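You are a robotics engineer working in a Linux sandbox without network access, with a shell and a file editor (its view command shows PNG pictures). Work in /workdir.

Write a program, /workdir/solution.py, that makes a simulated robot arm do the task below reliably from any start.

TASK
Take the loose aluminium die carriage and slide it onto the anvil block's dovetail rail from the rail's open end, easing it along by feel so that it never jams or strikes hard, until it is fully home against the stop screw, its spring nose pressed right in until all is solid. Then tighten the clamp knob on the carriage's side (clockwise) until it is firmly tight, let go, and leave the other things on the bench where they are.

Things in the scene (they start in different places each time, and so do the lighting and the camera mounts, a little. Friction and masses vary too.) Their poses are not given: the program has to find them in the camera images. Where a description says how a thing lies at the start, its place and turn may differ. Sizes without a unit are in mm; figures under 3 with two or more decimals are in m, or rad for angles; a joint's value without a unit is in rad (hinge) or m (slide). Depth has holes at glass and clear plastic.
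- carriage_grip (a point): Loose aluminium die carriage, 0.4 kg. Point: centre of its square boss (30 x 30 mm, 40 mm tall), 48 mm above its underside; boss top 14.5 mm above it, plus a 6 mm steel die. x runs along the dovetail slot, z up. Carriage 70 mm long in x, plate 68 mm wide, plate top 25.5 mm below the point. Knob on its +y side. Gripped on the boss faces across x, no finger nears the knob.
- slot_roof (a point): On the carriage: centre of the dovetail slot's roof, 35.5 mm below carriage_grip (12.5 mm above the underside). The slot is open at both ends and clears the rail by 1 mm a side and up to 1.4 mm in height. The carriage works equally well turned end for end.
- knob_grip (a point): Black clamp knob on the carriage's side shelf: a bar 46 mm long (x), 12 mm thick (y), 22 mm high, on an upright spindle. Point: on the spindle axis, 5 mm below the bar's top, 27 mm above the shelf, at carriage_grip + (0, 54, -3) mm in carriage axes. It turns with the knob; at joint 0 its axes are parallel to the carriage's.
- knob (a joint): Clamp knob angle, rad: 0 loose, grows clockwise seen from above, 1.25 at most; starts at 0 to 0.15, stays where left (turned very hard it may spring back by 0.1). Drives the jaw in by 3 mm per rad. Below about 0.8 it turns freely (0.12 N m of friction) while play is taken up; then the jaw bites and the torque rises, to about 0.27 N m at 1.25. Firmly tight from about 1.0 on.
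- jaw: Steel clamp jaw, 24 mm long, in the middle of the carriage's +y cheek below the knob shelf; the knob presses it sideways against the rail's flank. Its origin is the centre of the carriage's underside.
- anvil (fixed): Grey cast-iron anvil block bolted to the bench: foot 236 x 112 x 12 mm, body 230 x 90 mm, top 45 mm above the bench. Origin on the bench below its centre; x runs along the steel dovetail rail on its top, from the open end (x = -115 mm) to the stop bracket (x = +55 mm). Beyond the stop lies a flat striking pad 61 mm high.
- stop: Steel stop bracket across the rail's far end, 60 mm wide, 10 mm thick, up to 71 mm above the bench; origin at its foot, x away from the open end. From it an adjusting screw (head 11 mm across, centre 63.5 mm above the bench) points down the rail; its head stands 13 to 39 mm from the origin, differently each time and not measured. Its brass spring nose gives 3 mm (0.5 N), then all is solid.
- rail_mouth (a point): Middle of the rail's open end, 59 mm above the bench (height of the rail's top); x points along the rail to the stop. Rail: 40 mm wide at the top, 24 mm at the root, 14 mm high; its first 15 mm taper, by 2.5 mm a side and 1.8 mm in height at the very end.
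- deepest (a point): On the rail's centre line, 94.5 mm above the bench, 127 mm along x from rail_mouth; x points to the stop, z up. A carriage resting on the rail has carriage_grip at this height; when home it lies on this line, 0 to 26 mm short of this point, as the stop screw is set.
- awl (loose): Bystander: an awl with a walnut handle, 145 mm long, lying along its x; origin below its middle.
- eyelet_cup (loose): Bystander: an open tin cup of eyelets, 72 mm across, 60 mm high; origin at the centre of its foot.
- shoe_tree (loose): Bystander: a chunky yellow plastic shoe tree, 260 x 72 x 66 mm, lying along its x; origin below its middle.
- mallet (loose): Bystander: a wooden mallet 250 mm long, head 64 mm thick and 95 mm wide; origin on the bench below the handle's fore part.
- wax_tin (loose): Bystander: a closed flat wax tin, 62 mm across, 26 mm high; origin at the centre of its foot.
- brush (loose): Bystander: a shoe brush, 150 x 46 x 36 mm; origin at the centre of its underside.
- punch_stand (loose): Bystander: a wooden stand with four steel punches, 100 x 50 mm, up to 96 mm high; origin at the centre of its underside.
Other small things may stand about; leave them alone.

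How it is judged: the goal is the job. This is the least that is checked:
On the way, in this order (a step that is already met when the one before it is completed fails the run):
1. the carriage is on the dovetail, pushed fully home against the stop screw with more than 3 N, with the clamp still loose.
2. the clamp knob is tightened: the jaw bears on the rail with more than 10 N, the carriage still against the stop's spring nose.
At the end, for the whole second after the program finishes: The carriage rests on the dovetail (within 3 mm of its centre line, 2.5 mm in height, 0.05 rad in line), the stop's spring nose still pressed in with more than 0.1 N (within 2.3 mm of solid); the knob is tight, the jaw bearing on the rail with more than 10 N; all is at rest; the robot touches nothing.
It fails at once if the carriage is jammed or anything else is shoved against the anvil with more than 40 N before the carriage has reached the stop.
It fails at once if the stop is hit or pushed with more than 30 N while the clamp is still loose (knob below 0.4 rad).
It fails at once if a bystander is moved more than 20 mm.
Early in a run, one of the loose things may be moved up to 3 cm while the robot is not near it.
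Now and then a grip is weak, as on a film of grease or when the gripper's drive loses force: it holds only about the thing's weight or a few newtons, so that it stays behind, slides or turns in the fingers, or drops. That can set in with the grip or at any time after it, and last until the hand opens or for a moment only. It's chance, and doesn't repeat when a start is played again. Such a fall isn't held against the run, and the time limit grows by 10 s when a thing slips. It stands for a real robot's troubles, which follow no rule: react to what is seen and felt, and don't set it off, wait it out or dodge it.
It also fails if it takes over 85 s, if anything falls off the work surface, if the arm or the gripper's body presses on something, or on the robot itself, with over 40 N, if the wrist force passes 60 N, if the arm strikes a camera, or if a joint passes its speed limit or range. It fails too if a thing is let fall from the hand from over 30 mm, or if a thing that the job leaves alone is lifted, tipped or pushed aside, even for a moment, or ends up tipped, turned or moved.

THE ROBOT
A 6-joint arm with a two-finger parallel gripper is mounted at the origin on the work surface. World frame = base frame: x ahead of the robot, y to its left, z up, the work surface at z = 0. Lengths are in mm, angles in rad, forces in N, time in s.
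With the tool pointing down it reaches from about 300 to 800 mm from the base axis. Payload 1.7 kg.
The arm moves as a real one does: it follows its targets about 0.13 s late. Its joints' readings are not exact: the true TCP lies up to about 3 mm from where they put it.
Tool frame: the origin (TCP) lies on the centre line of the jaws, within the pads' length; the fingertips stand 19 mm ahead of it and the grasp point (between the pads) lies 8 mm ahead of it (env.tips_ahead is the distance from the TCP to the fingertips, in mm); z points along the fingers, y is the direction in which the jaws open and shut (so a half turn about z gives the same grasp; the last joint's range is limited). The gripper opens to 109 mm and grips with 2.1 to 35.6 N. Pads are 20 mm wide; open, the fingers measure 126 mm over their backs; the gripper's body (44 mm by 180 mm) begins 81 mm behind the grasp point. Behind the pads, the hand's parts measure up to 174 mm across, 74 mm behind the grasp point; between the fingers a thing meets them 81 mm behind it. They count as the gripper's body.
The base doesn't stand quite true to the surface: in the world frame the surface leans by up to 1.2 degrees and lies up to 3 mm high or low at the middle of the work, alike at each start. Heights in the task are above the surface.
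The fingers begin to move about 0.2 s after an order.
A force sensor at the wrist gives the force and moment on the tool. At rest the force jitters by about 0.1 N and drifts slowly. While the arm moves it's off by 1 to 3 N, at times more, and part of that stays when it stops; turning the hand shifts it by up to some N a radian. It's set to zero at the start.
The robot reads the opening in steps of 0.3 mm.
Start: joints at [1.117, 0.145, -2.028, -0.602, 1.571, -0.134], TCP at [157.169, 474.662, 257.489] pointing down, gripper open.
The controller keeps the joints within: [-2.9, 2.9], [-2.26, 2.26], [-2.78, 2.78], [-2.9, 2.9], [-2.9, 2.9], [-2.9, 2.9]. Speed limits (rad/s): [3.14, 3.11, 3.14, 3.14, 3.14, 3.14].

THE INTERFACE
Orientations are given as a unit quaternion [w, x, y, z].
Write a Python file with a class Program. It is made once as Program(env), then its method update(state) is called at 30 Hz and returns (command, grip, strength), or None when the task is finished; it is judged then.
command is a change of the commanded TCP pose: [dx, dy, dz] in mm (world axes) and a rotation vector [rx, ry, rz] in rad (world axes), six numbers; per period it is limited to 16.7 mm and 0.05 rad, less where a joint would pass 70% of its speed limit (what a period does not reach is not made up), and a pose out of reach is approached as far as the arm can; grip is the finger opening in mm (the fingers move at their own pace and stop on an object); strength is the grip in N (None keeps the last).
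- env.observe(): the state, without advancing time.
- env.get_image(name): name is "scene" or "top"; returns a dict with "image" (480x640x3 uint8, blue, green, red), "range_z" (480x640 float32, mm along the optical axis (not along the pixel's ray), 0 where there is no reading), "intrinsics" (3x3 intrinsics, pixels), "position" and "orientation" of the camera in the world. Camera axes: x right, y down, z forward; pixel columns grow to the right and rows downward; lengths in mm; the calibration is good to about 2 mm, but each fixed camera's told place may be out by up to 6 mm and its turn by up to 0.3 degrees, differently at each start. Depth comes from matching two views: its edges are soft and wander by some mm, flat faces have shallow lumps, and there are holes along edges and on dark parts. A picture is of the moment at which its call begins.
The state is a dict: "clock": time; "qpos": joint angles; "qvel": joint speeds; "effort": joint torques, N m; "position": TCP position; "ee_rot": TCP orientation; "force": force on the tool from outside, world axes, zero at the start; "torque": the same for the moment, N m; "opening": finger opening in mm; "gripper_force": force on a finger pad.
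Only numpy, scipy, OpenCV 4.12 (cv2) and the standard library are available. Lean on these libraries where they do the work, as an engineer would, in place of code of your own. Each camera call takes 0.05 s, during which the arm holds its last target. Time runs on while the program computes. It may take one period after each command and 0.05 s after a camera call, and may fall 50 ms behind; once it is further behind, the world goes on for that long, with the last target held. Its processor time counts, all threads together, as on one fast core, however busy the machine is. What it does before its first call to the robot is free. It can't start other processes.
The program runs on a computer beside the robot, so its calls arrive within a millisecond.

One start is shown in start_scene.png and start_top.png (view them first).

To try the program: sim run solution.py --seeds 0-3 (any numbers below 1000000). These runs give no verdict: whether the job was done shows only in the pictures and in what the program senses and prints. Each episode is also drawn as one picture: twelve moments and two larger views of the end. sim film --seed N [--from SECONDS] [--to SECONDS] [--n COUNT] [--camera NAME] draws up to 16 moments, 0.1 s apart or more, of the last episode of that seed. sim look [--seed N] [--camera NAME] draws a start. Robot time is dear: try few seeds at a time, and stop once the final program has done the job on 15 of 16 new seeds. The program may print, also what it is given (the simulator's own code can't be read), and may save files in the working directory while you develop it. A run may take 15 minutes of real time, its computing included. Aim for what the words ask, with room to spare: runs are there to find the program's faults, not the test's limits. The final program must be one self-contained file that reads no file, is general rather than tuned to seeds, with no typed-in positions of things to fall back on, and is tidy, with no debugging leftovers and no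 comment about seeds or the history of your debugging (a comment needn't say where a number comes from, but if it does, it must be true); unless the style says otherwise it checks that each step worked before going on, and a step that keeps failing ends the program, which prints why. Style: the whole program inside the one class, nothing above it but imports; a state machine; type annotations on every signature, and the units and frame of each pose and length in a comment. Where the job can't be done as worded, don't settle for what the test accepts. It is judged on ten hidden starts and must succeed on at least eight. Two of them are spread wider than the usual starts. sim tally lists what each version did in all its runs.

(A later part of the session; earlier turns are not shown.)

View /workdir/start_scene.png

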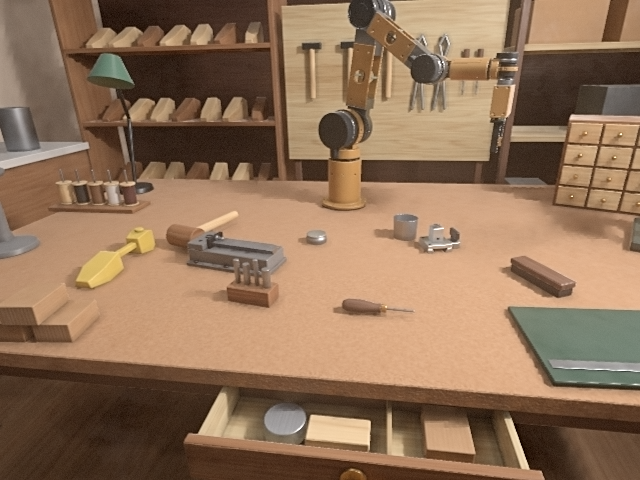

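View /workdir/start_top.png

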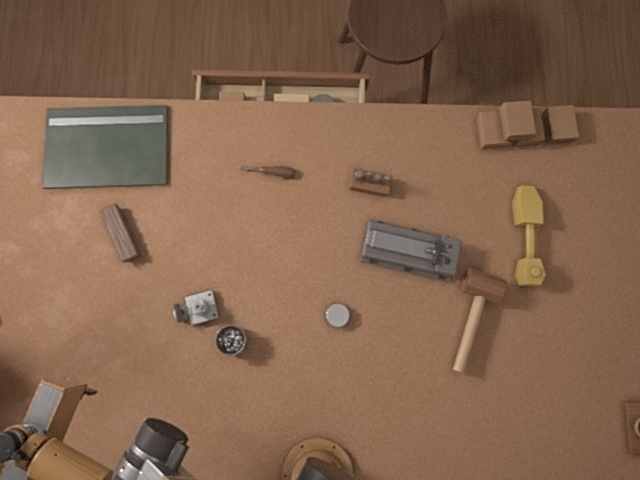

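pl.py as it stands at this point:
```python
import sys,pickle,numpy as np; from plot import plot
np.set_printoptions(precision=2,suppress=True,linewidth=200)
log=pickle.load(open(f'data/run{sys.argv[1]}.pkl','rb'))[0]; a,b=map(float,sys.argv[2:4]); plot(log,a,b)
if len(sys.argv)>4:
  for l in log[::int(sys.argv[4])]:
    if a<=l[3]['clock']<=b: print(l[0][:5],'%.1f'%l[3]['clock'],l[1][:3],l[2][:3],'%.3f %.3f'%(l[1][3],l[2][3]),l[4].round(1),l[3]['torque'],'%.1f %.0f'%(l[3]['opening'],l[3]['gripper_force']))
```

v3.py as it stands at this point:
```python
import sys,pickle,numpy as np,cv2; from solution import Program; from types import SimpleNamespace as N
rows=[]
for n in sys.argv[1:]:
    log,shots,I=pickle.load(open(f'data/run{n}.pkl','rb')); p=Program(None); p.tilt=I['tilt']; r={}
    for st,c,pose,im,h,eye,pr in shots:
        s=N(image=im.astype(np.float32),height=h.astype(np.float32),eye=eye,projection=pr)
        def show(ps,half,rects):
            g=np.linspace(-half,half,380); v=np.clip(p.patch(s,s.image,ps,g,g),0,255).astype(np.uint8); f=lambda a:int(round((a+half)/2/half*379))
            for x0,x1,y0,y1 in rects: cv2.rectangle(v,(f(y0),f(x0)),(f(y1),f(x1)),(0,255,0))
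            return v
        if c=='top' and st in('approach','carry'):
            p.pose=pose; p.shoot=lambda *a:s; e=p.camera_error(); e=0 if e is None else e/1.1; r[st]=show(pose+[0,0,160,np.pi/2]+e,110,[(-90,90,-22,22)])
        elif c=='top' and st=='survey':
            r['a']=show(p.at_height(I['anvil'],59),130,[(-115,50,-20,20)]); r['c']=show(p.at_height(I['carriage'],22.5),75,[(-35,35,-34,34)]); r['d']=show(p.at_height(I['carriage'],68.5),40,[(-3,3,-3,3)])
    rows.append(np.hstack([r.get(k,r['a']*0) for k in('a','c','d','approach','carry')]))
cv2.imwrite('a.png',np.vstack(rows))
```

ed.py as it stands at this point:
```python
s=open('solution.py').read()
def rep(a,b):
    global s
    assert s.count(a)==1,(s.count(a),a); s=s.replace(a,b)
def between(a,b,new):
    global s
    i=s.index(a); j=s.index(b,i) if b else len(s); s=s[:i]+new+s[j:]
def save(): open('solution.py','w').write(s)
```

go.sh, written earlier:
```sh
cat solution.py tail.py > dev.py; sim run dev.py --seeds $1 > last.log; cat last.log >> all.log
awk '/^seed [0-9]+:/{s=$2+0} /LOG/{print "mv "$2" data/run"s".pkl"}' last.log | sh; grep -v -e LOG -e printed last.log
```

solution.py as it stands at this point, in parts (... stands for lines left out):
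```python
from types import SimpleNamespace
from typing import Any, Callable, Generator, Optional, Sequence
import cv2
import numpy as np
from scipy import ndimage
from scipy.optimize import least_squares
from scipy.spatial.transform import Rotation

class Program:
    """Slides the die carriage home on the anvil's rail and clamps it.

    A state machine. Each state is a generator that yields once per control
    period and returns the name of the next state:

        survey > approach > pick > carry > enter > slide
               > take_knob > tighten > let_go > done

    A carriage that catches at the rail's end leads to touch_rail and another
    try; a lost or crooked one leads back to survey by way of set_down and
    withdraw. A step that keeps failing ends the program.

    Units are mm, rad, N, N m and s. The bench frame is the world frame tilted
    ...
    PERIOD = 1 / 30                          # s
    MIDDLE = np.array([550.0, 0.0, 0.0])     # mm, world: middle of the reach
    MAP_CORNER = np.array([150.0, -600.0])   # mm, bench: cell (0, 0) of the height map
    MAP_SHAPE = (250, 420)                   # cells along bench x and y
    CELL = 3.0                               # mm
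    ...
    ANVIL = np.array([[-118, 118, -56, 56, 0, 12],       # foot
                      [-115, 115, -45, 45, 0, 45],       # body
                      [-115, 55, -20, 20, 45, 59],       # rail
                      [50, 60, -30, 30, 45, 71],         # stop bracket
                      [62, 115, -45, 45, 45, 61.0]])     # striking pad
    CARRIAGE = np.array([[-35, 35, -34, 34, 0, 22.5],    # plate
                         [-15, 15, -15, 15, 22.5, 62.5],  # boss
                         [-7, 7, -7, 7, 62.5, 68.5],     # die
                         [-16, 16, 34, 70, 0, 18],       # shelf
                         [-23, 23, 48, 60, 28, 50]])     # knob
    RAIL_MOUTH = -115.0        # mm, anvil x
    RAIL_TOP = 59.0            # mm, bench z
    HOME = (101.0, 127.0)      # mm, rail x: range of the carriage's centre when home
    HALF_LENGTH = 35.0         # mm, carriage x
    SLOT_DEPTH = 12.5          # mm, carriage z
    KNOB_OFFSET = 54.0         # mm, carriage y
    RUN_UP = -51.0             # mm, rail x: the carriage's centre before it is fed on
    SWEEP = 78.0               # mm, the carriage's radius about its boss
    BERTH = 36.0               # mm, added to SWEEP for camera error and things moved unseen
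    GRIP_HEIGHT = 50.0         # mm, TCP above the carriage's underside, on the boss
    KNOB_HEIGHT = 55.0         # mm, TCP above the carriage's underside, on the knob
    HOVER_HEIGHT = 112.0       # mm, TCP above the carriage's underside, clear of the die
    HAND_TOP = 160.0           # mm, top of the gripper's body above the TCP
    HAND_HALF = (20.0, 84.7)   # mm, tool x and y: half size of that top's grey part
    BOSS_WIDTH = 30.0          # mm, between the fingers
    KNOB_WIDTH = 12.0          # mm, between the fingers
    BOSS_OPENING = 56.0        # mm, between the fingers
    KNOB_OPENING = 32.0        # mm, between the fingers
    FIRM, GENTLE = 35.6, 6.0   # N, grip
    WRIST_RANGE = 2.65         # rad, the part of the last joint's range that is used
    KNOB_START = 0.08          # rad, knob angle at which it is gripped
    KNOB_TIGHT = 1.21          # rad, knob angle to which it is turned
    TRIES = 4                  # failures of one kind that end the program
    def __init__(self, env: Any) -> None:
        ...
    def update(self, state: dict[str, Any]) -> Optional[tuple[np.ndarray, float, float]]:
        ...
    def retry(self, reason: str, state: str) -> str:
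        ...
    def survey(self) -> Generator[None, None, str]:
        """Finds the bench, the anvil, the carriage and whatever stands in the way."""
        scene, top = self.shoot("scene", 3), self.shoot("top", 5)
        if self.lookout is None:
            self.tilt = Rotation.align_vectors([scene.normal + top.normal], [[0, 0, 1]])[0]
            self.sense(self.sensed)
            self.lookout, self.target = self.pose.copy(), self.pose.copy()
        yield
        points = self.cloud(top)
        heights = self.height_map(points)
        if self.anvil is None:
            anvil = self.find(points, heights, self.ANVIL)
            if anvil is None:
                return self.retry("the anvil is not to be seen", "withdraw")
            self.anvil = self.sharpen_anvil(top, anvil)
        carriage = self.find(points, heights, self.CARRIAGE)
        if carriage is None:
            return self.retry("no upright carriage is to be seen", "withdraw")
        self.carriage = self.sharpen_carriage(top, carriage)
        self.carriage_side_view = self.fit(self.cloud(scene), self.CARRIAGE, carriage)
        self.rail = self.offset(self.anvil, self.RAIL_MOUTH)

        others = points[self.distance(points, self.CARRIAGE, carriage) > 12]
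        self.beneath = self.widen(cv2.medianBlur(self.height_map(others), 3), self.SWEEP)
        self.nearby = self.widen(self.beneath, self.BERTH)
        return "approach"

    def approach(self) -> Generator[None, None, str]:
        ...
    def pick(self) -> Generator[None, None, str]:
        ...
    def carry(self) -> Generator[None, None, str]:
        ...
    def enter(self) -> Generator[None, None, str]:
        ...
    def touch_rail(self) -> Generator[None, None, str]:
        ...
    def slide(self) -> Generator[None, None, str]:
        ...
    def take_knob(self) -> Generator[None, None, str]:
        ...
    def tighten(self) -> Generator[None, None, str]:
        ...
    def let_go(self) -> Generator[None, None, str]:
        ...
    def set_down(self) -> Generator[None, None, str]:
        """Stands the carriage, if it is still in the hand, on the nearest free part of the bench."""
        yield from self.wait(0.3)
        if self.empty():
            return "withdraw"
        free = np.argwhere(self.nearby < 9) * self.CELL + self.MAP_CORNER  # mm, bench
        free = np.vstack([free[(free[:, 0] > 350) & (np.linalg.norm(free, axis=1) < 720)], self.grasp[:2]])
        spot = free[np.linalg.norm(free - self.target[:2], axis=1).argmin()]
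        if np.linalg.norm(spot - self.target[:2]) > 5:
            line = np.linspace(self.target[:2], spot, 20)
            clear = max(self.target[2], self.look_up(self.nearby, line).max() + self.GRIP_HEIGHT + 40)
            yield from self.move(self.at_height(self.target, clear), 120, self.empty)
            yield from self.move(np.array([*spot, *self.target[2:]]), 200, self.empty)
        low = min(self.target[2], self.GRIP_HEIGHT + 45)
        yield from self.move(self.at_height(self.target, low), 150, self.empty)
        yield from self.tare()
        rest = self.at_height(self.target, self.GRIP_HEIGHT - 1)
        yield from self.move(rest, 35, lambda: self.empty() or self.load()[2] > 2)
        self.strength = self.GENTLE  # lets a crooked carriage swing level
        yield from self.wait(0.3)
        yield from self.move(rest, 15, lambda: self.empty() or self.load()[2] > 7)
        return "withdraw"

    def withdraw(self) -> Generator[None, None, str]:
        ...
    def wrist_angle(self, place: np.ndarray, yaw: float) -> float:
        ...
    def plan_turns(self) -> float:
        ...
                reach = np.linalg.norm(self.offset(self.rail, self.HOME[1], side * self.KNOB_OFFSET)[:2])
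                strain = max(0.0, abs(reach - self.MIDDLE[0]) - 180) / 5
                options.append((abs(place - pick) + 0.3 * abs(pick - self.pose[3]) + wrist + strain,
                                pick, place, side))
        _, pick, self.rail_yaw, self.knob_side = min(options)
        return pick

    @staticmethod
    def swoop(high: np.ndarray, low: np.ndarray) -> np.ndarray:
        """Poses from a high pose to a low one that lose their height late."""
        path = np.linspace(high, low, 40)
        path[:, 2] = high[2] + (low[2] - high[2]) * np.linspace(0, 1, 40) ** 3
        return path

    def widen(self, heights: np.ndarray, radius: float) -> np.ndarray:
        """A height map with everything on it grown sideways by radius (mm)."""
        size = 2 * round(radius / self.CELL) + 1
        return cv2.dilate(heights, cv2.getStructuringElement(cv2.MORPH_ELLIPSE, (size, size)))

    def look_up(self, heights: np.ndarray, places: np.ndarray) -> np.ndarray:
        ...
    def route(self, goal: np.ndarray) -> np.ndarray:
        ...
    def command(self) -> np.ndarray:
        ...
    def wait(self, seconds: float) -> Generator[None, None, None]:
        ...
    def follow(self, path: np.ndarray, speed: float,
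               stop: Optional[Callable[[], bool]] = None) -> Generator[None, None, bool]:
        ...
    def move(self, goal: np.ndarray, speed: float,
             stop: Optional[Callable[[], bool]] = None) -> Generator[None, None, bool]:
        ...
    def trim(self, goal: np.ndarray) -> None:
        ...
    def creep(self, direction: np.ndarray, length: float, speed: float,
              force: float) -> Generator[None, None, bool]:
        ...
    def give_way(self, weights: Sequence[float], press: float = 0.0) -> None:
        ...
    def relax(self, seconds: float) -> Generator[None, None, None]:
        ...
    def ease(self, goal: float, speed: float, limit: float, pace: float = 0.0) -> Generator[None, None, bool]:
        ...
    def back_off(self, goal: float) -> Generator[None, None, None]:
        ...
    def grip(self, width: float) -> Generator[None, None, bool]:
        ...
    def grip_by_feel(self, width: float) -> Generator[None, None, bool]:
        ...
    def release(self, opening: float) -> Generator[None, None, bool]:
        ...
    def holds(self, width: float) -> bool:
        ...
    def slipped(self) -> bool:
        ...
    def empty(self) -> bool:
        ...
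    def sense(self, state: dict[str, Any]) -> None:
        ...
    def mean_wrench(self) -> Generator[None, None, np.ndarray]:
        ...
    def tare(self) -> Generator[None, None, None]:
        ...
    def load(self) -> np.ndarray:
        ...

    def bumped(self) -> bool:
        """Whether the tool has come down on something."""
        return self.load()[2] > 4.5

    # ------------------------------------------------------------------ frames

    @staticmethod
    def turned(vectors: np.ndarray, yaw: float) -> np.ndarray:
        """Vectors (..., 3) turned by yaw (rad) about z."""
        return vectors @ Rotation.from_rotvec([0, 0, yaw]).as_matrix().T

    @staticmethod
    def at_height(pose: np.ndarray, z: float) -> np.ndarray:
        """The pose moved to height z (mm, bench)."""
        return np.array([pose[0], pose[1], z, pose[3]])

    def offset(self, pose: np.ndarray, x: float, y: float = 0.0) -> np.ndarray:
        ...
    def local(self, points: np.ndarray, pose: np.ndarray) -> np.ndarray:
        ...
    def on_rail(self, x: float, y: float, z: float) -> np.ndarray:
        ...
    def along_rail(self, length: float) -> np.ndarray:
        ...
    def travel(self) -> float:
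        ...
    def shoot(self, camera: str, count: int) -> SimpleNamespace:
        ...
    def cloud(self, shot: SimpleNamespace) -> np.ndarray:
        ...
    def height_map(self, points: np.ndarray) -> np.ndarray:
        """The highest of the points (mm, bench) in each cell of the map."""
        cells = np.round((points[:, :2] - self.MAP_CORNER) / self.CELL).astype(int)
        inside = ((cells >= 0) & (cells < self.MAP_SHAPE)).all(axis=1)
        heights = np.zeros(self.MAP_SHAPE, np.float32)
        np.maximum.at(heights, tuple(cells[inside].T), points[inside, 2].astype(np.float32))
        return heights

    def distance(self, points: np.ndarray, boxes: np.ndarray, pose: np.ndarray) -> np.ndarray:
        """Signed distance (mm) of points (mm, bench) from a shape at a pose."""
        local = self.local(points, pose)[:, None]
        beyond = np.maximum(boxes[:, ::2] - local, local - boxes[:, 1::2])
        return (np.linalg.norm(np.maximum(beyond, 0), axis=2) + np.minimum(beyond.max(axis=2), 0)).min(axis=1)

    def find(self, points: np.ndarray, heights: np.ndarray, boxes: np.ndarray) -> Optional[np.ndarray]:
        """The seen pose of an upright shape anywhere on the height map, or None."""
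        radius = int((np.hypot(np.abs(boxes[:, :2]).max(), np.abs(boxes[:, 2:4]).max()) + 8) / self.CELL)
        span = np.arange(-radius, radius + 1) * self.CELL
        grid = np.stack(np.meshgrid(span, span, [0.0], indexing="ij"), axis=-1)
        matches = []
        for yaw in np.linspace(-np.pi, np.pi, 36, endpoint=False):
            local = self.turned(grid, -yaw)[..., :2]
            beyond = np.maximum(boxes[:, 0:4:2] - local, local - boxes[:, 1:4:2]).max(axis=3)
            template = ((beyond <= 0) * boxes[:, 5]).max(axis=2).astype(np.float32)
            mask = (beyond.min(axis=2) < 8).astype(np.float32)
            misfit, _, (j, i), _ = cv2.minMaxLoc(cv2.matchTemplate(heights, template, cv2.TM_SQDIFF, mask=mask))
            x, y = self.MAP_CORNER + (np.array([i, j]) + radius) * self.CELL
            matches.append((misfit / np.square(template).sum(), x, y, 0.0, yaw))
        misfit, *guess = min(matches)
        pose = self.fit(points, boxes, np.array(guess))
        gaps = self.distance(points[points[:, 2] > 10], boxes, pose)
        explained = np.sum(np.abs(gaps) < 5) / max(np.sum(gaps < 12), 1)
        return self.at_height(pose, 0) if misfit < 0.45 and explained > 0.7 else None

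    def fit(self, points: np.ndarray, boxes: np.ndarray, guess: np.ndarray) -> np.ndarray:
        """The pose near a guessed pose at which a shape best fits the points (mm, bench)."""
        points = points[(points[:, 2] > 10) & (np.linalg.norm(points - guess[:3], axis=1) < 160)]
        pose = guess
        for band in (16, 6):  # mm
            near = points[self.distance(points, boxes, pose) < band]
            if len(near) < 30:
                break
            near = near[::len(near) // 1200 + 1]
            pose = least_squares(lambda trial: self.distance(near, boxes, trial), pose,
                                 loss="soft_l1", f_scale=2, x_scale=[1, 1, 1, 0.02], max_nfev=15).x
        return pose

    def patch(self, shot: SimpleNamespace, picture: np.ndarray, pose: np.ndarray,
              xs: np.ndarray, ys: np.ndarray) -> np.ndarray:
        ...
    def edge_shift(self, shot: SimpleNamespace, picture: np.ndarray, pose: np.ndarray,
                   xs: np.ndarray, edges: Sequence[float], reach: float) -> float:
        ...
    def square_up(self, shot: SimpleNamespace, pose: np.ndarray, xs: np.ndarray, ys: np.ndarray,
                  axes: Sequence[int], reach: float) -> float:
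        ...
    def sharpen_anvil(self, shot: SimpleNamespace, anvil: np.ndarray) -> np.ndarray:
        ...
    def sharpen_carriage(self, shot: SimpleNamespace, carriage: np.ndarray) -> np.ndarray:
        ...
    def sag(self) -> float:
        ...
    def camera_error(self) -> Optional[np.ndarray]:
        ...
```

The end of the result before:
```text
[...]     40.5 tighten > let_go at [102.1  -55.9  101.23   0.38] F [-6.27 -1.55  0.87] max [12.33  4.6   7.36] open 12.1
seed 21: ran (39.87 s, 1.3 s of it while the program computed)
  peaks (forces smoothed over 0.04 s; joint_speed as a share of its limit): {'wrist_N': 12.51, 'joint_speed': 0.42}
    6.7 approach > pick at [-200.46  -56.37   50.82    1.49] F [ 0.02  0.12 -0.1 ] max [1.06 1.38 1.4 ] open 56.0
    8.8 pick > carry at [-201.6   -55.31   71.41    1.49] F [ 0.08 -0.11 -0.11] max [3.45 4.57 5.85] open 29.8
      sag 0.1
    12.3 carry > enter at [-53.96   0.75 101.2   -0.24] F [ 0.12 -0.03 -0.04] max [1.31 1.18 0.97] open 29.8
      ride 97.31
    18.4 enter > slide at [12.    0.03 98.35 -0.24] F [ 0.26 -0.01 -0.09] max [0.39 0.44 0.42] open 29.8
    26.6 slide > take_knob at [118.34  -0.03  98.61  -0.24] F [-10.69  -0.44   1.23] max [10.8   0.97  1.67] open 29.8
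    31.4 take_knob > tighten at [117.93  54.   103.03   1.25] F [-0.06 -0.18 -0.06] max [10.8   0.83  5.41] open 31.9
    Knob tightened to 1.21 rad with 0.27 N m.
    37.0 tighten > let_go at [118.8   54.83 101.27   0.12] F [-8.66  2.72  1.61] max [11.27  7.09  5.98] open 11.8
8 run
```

```bash
cd /workdir; python3 pl.py 18 20.5 23.4 4; python3 pl.py 18 32.5 40 8; python3 v3.py 17 18 20; cat > t7.py <<'E'
import sys,pickle,glob,numpy as np,cv2; from solution import Program; from types import SimpleNamespace as N
np.set_printoptions(precision=2,suppress=True)
def shot(t):
    st,c,pose,im,h,eye,pr=t; r,cc=np.indices(h.shape)
    return N(image=im.astype(np.float32),height=h.astype(np.float32),eye=eye,projection=pr,rays=np.dstack([cc,r,np.ones(h.shape)])@np.linalg.inv(pr).T)
if __name__=='__main__':
  for n in range(22):
    log,shots,I=pickle.load(open(f'data/run{n}.pkl','rb')); p=Program(None); p.tilt=I['tilt']
    s=shot([t for t in shots if t[1]=='top'][0]); P=p.cloud(s); H=p.height_map(P); out=[]
    if n==17: cv2.imwrite('b.png',cv2.resize(cv2.applyColorMap(np.clip(H*3,0,255).astype(np.uint8),cv2.COLORMAP_TURBO),None,fx=3,fy=3,interpolation=0))
    for B,k in((p.ANVIL,2),(p.CARRIAGE,4)):
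        a=p.find(P,H,B); c=[p.fit(P,B,a+[0,0,0,2*np.pi*i/k]) for i in range(k)]; Q=P[P[:,2]>10]
        out.append(np.array([np.sum(abs(p.distance(Q,B,x))<4) for x in c]))
    print(n,*out)
E
python3 t7.py
```

View /workdir/b.png

```text
enter 20.6 [-36.16  -0.14  97.39] [-38.07  -0.15  97.85] -0.249 -0.249 [ 0.1  0.1 -0.1] [ 0.  0. -0.] 29.8 36
enter 20.7 [-34.83  -0.14  97.39] [-36.75  -0.07  98.1 ] -0.249 -0.249 [-0.1  0.3 -0.2] [0.06 0.02 0.02] 29.8 36
enter 20.9 [-33.5   -0.14  97.39] [-35.42  -0.05  98.16] -0.249 -0.249 [-0.   0.2 -0.3] [0.06 0.02 0.01] 29.8 36
enter 21.0 [-32.16  -0.14  97.39] [-34.08  -0.06  98.17] -0.249 -0.249 [ 0.1  0.  -0.6] [0.07 0.03 0.03] 29.8 36
enter 21.1 [-30.83  -0.14  97.39] [-32.74  -0.06  98.19] -0.249 -0.249 [ 0.   0.4 -0.5] [0.08 0.04 0.01] 29.8 36
enter 21.3 [-29.5   -0.14  97.39] [-31.4   -0.05  98.21] -0.249 -0.249 [ 0.   0.4 -0.2] [0.09 0.05 0.02] 29.8 36
enter 21.4 [-28.16  -0.14  97.39] [-30.17   0.03  98.28] -0.249 -0.249 [-0.   1.1 -0.3] [0.19 0.11 0.04] 29.8 36
enter 21.5 [-26.84  -0.12  97.39] [-28.88   0.13  98.38] -0.249 -0.249 [-0.6  1.5 -0.4] [0.31 0.19 0.06] 29.8 36
enter 21.7 [-25.67  -0.07  97.39] [-27.59   0.23  98.46] -0.249 -0.249 [-1.   2.3 -0.3] [0.44 0.29 0.09] 29.8 36
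enter 21.8 [-24.62   0.01  97.39] [-26.41   0.34  98.53] -0.249 -0.249 [-1.3  3.2 -0.3] [0.57 0.36 0.12] 29.8 36
enter 21.9 [-23.47   0.13  97.39] [-25.42   0.44  98.55] -0.249 -0.249 [-1.8  3.7 -0.4] [0.68 0.44 0.14] 29.8 36
enter 22.1 [-22.4    0.27  97.39] [-24.3    0.56  98.56] -0.249 -0.249 [-2.1  4.2 -0.3] [0.79 0.52 0.15] 29.8 36
enter 22.2 [-21.4    0.43  97.39] [-23.22   0.7   98.58] -0.249 -0.249 [-2.4  4.8 -0.2] [0.88 0.58 0.17] 29.8 36
enter 22.3 [-20.46   0.61  97.39] [-22.26   0.86  98.6 ] -0.249 -0.249 [-3.   4.6  0.2] [0.86 0.74 0.16] 29.8 36
enter 22.5 [-19.61   0.72  97.39] [-21.99   0.94  98.63] -0.249 -0.249 [-5.9  3.1  1.4] [0.51 1.26 0.03] 29.8 36
enter 22.6 [-18.96   0.77  97.43] [-21.81   1.01  98.67] -0.249 -0.248 [-7.7  1.9  2. ] [ 0.29  1.68 -0.03] 29.8 36
enter 22.7 [-18.48   0.81  97.47] [-21.66   1.09  98.75] -0.249 -0.248 [-9.3  1.6  1.8] [ 0.23  1.99 -0.06] 29.8 36
enter 22.9 [-17.56   0.87  97.52] [-21.55   1.06  98.81] -0.249 -0.247 [-10.6   2.6   2. ] [ 0.43  2.3  -0.04] 29.8 36
enter 23.0 [-18.52   0.94  97.58] [-21.34   1.11  98.91] -0.249 -0.247 [-12.8   2.4   2.5] [ 0.39  2.75 -0.08] 29.8 36
enter 23.1 [-21.45   1.01  97.63] [-21.27   1.13  98.95] -0.249 -0.247 [-12.6   2.6   1.9] [ 0.41  2.75 -0.09] 29.8 36
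enter 23.3 [-24.38   1.13  97.65] [-21.42   1.07  98.93] -0.249 -0.249 [-6.6  4.7 -0.6] [0.87 1.51 0.03] 29.8 36
enter 23.4 [-27.32   1.32  97.62] [-22.04   0.82  98.89] -0.249 -0.250 [-0.3  5.1 -1.7] [0.95 0.14 0.15] 29.8 36
enter 32.7 [-32.14  -0.13  99.79] [-34.08  -0.05 100.53] -0.249 -0.249 [-0.4  0.6 -0.5] [0.1  0.06 0.02] 29.8 36
enter 33.0 [-29.48  -0.13  99.79] [-31.45  -0.06 100.59] -0.249 -0.249 [-0.3  0.5 -0.4] [0.11 0.06 0.02] 29.8 36
enter 33.3 [-26.81  -0.13  99.79] [-28.78  -0.05 100.61] -0.249 -0.249 [-0.3  0.5 -0.3] [0.13 0.06 0.04] 29.8 36
enter 33.5 [-24.14  -0.13  99.79] [-26.13  -0.01 100.65] -0.249 -0.249 [-0.7  1.1 -0.7] [0.21 0.16 0.05] 29.8 36
enter 33.8 [-21.63  -0.06  99.77] [-23.97   0.   100.64] -0.249 -0.249 [-3.2  2.  -1. ] [0.3  0.77 0.06] 29.8 36
enter 34.1 [-19.7    0.06  99.76] [-22.03   0.09 100.66] -0.249 -0.248 [-5.4  2.4 -1.2] [0.35 1.31 0.08] 29.8 36
enter 34.3 [-17.88   0.24  99.71] [-20.12   0.2  100.55] -0.249 -0.249 [-4.4  2.9 -1.4] [0.41 1.05 0.09] 29.8 36
enter 34.6 [-15.91   0.39  99.71] [-18.24   0.38 100.51] -0.249 -0.249 [-4.1  2.3 -0.4] [0.28 1.   0.08] 29.8 36
enter 34.9 [-13.78   0.48  99.71] [-15.88   0.54 100.5 ] -0.249 -0.249 [-3.9  2.1 -0.8] [0.28 0.96 0.07] 29.8 36
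enter 35.1 [-10.71   0.63  99.66] [-13.76   0.57 100.53] -0.249 -0.249 [-4.4  2.2 -0.7] [0.3  1.01 0.06] 29.8 36
enter 35.4 [-5.71  0.74 99.66] [ -9.18   0.67 100.48] -0.249 -0.249 [-4.1  2.1 -0.6] [0.18 0.91 0.03] 29.8 36
enter 35.7 [-0.25  0.77 99.66] [ -3.74   0.74 100.44] -0.249 -0.249 [-3.4  0.8 -0.2] [0.06 0.79 0.02] 29.8 36
enter 35.9 [ 5.33  0.78 99.66] [  1.8    0.78 100.44] -0.249 -0.249 [-3.4  1.2  0. ] [ 0.01  0.75 -0.01] 29.8 36
enter 36.2 [10.96  0.78 99.66] [  7.42   0.79 100.44] -0.249 -0.249 [-3.4  0.7 -0.1] [-0.02  0.71 -0.02] 29.8 36
slide 36.5 [16.52  0.78 99.66] [ 13.1    0.8  100.45] -0.249 -0.249 [-3.2  0.2 -0.1] [-0.05  0.68 -0.03] 29.8 36
slide 36.7 [23.3   0.78 99.66] [ 19.08   0.8  100.45] -0.249 -0.249 [-3.1 -0.   0.3] [-0.09  0.65 -0.03] 29.8 36
slide 37.0 [30.23  0.78 99.66] [ 26.07   0.79 100.46] -0.249 -0.249 [-2.8  0.   0.6] [-0.17  0.59 -0.05] 29.8 36
slide 37.3 [37.16  0.78 99.66] [ 32.91   0.79 100.45] -0.249 -0.249 [-2.5 -0.1  0.6] [-0.2   0.52  0.01] 29.8 36
slide 37.5 [44.1   0.78 99.66] [ 39.81   0.79 100.45] -0.249 -0.249 [-2.3 -0.5  0.9] [-0.25  0.45  0.03] 29.8 36
slide 37.8 [51.03  0.77 99.66] [ 46.73   0.8  100.46] -0.249 -0.249 [-2.  -1.1  1. ] [-0.33  0.4   0.04] 29.8 36
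slide 38.1 [57.96  0.73 99.67] [ 53.64   0.79 100.47] -0.249 -0.249 [-2.1 -1.3  1.4] [-0.38  0.36  0.04] 29.8 36
slide 38.3 [64.9   0.72 99.69] [ 60.53   0.76 100.49] -0.249 -0.249 [-2.1 -1.3  1.1] [-0.38  0.35  0.03] 29.8 36
slide 38.6 [71.83  0.7  99.69] [ 67.4    0.73 100.52] -0.249 -0.249 [-2.  -0.6 -0.1] [-0.22  0.39  0.03] 29.8 36
slide 38.9 [78.34  0.76 99.66] [ 74.     0.65 100.57] -0.249 -0.249 [-3.7  3.3 -2.5] [0.49 0.66 0.03] 29.8 36
slide 39.1 [82.35  1.16 99.39] [ 78.99   0.58 100.63] -0.249 -0.249 [-5.5  6.5 -4.6] [1.16 0.98 0.05] 29.8 36
slide 39.4 [85.06  1.69 99.06] [ 81.85   0.5  100.66] -0.249 -0.248 [-6.2  7.7 -4.7] [1.39 1.11 0.02] 29.8 36
slide 39.7 [87.8   2.14 98.64] [ 84.43   0.48 100.69] -0.249 -0.248 [-5.9  4.5 -6.3] [0.79 1.05 0.  ] 29.8 36
slide 39.9 [90.93  2.22 98.39] [ 88.68   0.81 100.62] -0.249 -0.249 [-0.9 -2.9  0.5] [-0.73  0.21  0.01] 29.8 36
0 [3559 3068] [918 758 746 757]
1 [3225 2754] [811 657 655 659]
2 [3601 3067] [810 692 698 695]
3 [3596 2998] [879 727 715 726]
4 [3328 2730] [829 682 674 678]
5 [3448 2931] [870 699 707 697]
6 [3680 3032] [828 713 697 698]
7 [3555 2984] [844 680 665 676]
8 [3549 3044] [852 674 668 675]
9 [3546 2956] [854 712 711 717]
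10 [3469 2921] [827 701 677 699]
11 [3545 3009] [823 686 668 681]
12 [3310 2852] [861 724 709 716]
13 [3386 2837] [869 725 715 725]
14 [3398 2902] [869 736 735 740]
15 [3414 2894] [894 739 731 733]
16 [3555 2918] [902 736 738 737]
17 [2897 3508] [818 705 688 703]
18 [3471 2896] [803 659 656 658]
19 [3517 2954] [982 807 807 806]
20 [3599 3004] [864 711 703 717]
21 [3512 2890] [924 746 741 744]
```

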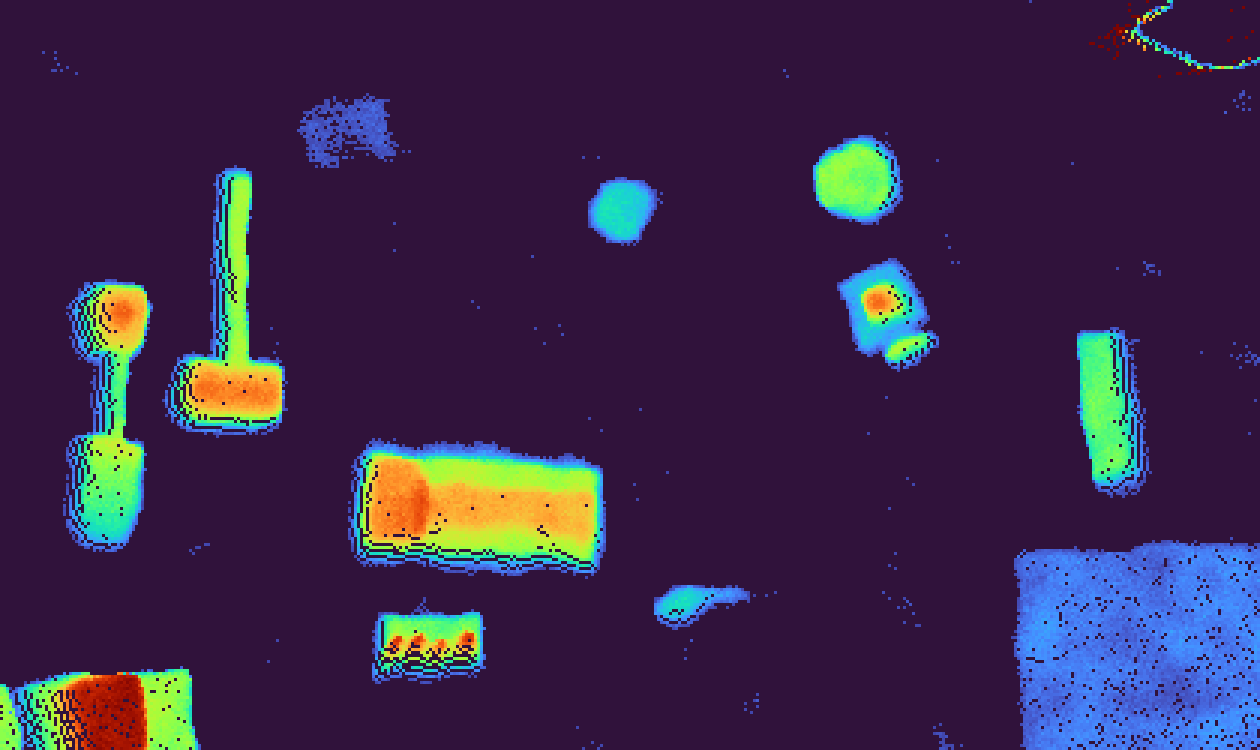

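```bash
cd /workdir; cat > e4.py <<'E'
from ed import *
rep('''        pose = self.fit(points, boxes, np.array(guess))
        gaps = self.distance(points[points[:, 2] > 10], boxes, pose)
''','''        points = self.around(points, np.array(guess))
        fits = [self.fit(points, boxes, np.add(guess, [0, 0, 0, quarter * np.pi / 2])) for quarter in range(4)]
        pose = max(fits, key=lambda fit: np.sum(np.abs(self.distance(points, boxes, fit)) < 4))
        gaps = self.distance(points, boxes, pose)
''')
rep('''        points = points[(points[:, 2] > 10) & (np.linalg.norm(points - guess[:3], axis=1) < 160)]
''','''        points = self.around(points, guess)
''')
rep('''    def distance(''','''    @staticmethod
    def around(points: np.ndarray, pose: np.ndarray) -> np.ndarray:
        """The points (mm, bench) that lie near a pose and well above the bench."""
        return points[(points[:, 2] > 10) & (np.linalg.norm(points - pose[:3], axis=1) < 160)]

    def distance(''')
rep('''        return heights

''','''        return cv2.morphologyEx(heights, cv2.MORPH_CLOSE, np.ones((3, 3), np.uint8))

''')
rep("in each cell of the map.","in each cell of the map, small gaps filled.")
rep('''        self.beneath = self.widen(''','''        others[self.distance(others, self.ANVIL, self.anvil) > 12, 2] *= 1.45  # depth misses thin rims and tips
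        self.beneath = self.widen(''')
rep("self.nearby < 9","self.nearby < 12")
save()
E
python3 e4.py; python3 t7.py | sed -n '1,3p;16,22p';  sh go.sh 17,22-28 | grep -v -e 'None >' -e 'survey >' -e ' die ' -e '  rail ' -e find -e camerr -e drawn -e 'let_go >' -e 'ride' -e 'approach >' -e 'pick > c' -e 'take_knob >' -e 'withdraw >'
```

```text
0 [3559 3068] [918 758 746 757]
1 [3225 2754] [811 657 655 659]
2 [3596 3073] [810 692 698 695]
15 [3414 2894] [894 739 731 733]
16 [3555 2918] [902 736 738 737]
17 [3508 2918] [818 705 688 703]
18 [3471 2896] [803 659 656 658]
19 [3517 2954] [982 807 807 806]
20 [3599 3004] [864 711 703 717]
21 [3512 2890] [924 746 741 744]
seed 17: ran (40.3 s, 0.97 s of it while the program computed)
  peaks (forces smoothed over 0.04 s; joint_speed as a share of its limit): {'wrist_N': 17.71, 'joint_speed': 0.41}
      sag 1.6
    12.3 carry > enter at [-54.23   0.96 101.34  -0.07] F [-0.01 -0.01  0.05] max [1.22 1.37 2.45] open 29.8
    18.3 enter > slide at [11.97  0.11 98.4  -0.07] F [-0.25 -0.15  0.04] max [0.5  0.44 0.43] open 29.8
    26.9 slide > take_knob at [114.82   0.99  99.21  -0.07] F [-10.76  -5.64   5.57] max [10.76  5.79  8.9 ] open 29.8
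    Knob tightened to 1.21 rad with 0.27 N m.
    37.5 tighten > let_go at [115.33  53.97 101.46   0.29] F [-8.13  2.16 -2.23] max [11.1  13.01 15.26] open 11.8
seed 22: ran (40.99 s, 1.09 s of it while the program computed)
  peaks (forces smoothed over 0.04 s; joint_speed as a share of its limit): {'wrist_N': 18.86, 'joint_speed': 0.49}
      sag -0.2
    13.4 carry > enter at [-53.74   1.95 101.27   0.09] F [-0.04  0.03 -0.05] max [1.31 1.56 2.44] open 29.8
    19.5 enter > slide at [12.7  -0.02 98.41  0.09] F [-0.71 -0.86  1.21] max [0.99 1.19 1.95] open 29.8
    27.7 slide > take_knob at [115.83  -0.73  98.79   0.09] F [-10.39  -2.13   2.75] max [10.48  4.48  3.78] open 29.8
    Knob tightened to 1.21 rad with 0.24 N m.
    38.2 tighten > let_go at [115.82 -56.28 101.33   0.46] F [-7.47  1.52  1.55] max [12.77  9.34 13.96] open 12.1
seed 23: ran (45.71 s, 1.43 s of it while the program computed)
  peaks (forces smoothed over 0.04 s; joint_speed as a share of its limit): {'wrist_N': 11.79, 'joint_speed': 0.41}
    Trying again at 4.0 s: the carriage has been moved.
      sag -1.2
    17.2 carry > enter at [-53.55   0.37 101.24  -0.23] F [0.05 0.01 0.03] max [0.8  1.19 2.05] open 29.8
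    23.3 enter > slide at [12.19  0.43 98.2  -0.23] F [-0.16  0.44 -0.1 ] max [1.11 3.45 2.25] open 29.8
    32.5 slide > take_knob at [124.91   0.41  98.26  -0.23] F [-10.5   -0.82   1.64] max [10.69  0.88  1.67] open 29.8
    Knob tightened to 1.20 rad with 0.29 N m.
    42.9 tighten > let_go at [125.36  55.77 101.25   0.13] F [-8.92  2.03  0.89] max [10.35  6.83  3.42] open 11.8
seed 24: ran (46.83 s, 1.94 s of it while the program computed)
  peaks (forces smoothed over 0.04 s; joint_speed as a share of its limit): {'wrist_N': 14.93, 'joint_speed': 0.49}
    Trying again at 5.1 s: the carriage has been moved.
      sag -1.0
    18.8 carry > enter at [-54.67   1.72 101.21   0.01] F [ 0.13  0.04 -0.  ] max [1.12 1.14 1.39] open 29.8
    24.9 enter > slide at [12.68  0.33 98.22  0.01] F [-0.1  -0.08 -0.08] max [1.17 3.89 2.45] open 29.8
    33.5 slide > take_knob at [120.85   0.61  97.88   0.01] F [-10.64  -2.72   3.82] max [10.69  2.77  3.89] open 29.8
    Knob tightened to 1.21 rad with 0.23 N m.
    44.0 tighten > let_go at [120.7  -55.72 101.23   0.37] F [-7.25 -0.11 -1.68] max [12.08  9.41  4.36] open 12.1
seed 25: ran (40.2 s, 1.27 s of it while the program computed)
  peaks (forces smoothed over 0.04 s; joint_speed as a share of its limit): {'wrist_N': 14.36, 'joint_speed': 0.43}
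      sag 0.3
    12.2 carry > enter at [-57.32   2.29 101.09  -0.07] F [-0.01 -0.03  0.03] max [1.31 0.97 1.55] open 29.8
    18.5 enter > slide at [12.66  0.74 97.73 -0.07] F [-0.11 -0.31 -0.23] max [2.13 4.69 3.37] open 29.8
    26.8 slide > take_knob at [119.19   0.42  97.03  -0.07] F [-11.3   -2.45   4.27] max [11.3   2.58  4.35] open 29.8
    Knob tightened to 1.20 rad with 0.26 N m.
    37.4 tighten > let_go at [118.96 -56.13 101.14   0.29] F [-9.94 -4.    6.05] max [10.63  9.7   9.79] open 11.8
seed 26: ran (39.97 s, 0.93 s of it while the program computed)
  peaks (forces smoothed over 0.04 s; joint_speed as a share of its limit): {'wrist_N': 22.17, 'joint_speed': 0.41}
      sag 3.3
    11.4 carry > enter at [-55.34   1.08 101.17   0.13] F [-0.   -0.04 -0.02] max [1.34 0.96 2.61] open 29.8
    19.5 enter > slide at [12.54  2.38 97.57  0.13] F [-0.81 -1.88  3.03] max [ 4.34 11.21 12.01] open 29.8
    26.7 slide > take_knob at [105.58   1.75  97.9    0.12] F [-11.37  -4.16  11.91] max [11.45  6.32 16.57] open 29.8
    Knob tightened to 1.21 rad with 0.26 N m.
    37.1 tighten > let_go at [105.95  55.26 101.47   0.49] F [-9.34  1.6  -2.64] max [11.65  9.9   8.39] open 11.8
seed 27: ran (45.63 s, 1.42 s of it while the program computed)
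  peaks (forces smoothed over 0.04 s; joint_speed as a share of its limit): {'wrist_N': 12.32, 'joint_speed': 0.42}
    Trying again at 3.7 s: the carriage has been moved.
      sag -0.5
    17.1 carry > enter at [-54.26   0.24 101.37  -0.1 ] F [-0.02  0.02  0.  ] max [1.38 1.47 1.43] open 29.8
    23.2 enter > slide at [12.72  0.02 98.45 -0.1 ] F [-0.07  0.11  0.  ] max [0.48 0.48 0.52] open 29.8
    32.4 slide > take_knob at [124.07  -0.87  98.3   -0.1 ] F [-10.38   0.75  -0.72] max [10.61  2.61  1.99] open 29.8
    Knob tightened to 1.21 rad with 0.26 N m.
    42.8 tighten > let_go at [123.72 -56.67 101.32   0.27] F [-6.73 -1.57  0.61] max [11.3   4.27  8.61] open 11.8
seed 28: ran (38.63 s, 1.17 s of it while the program computed)
  peaks (forces smoothed over 0.04 s; joint_speed as a share of its limit): {'wrist_N': 17.03, 'joint_speed': 0.42}
      sag 1.9
    13.2 carry > enter at [-56.64   2.31 101.32  -0.27] F [ 0.16 -0.03 -0.04] max [1.18 1.51 2.58] open 29.8
    19.3 enter > slide at [12.08  0.04 99.31 -0.27] F [-0.33 -2.21 -1.57] max [0.63 2.24 1.57] open 29.8
    25.4 slide > take_knob at [101.91  -0.72  99.34  -0.27] F [-10.53  -2.51   1.46] max [10.59  2.65  2.01] open 29.8
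    Knob tightened to 1.20 rad with 0.25 N m.
    35.8 tighten > let_go at [101.38 -57.62 101.15   0.1 ] F [-9.09 -4.85 -0.95] max [ 9.09 12.7  12.65] open 11.8
8 run
```

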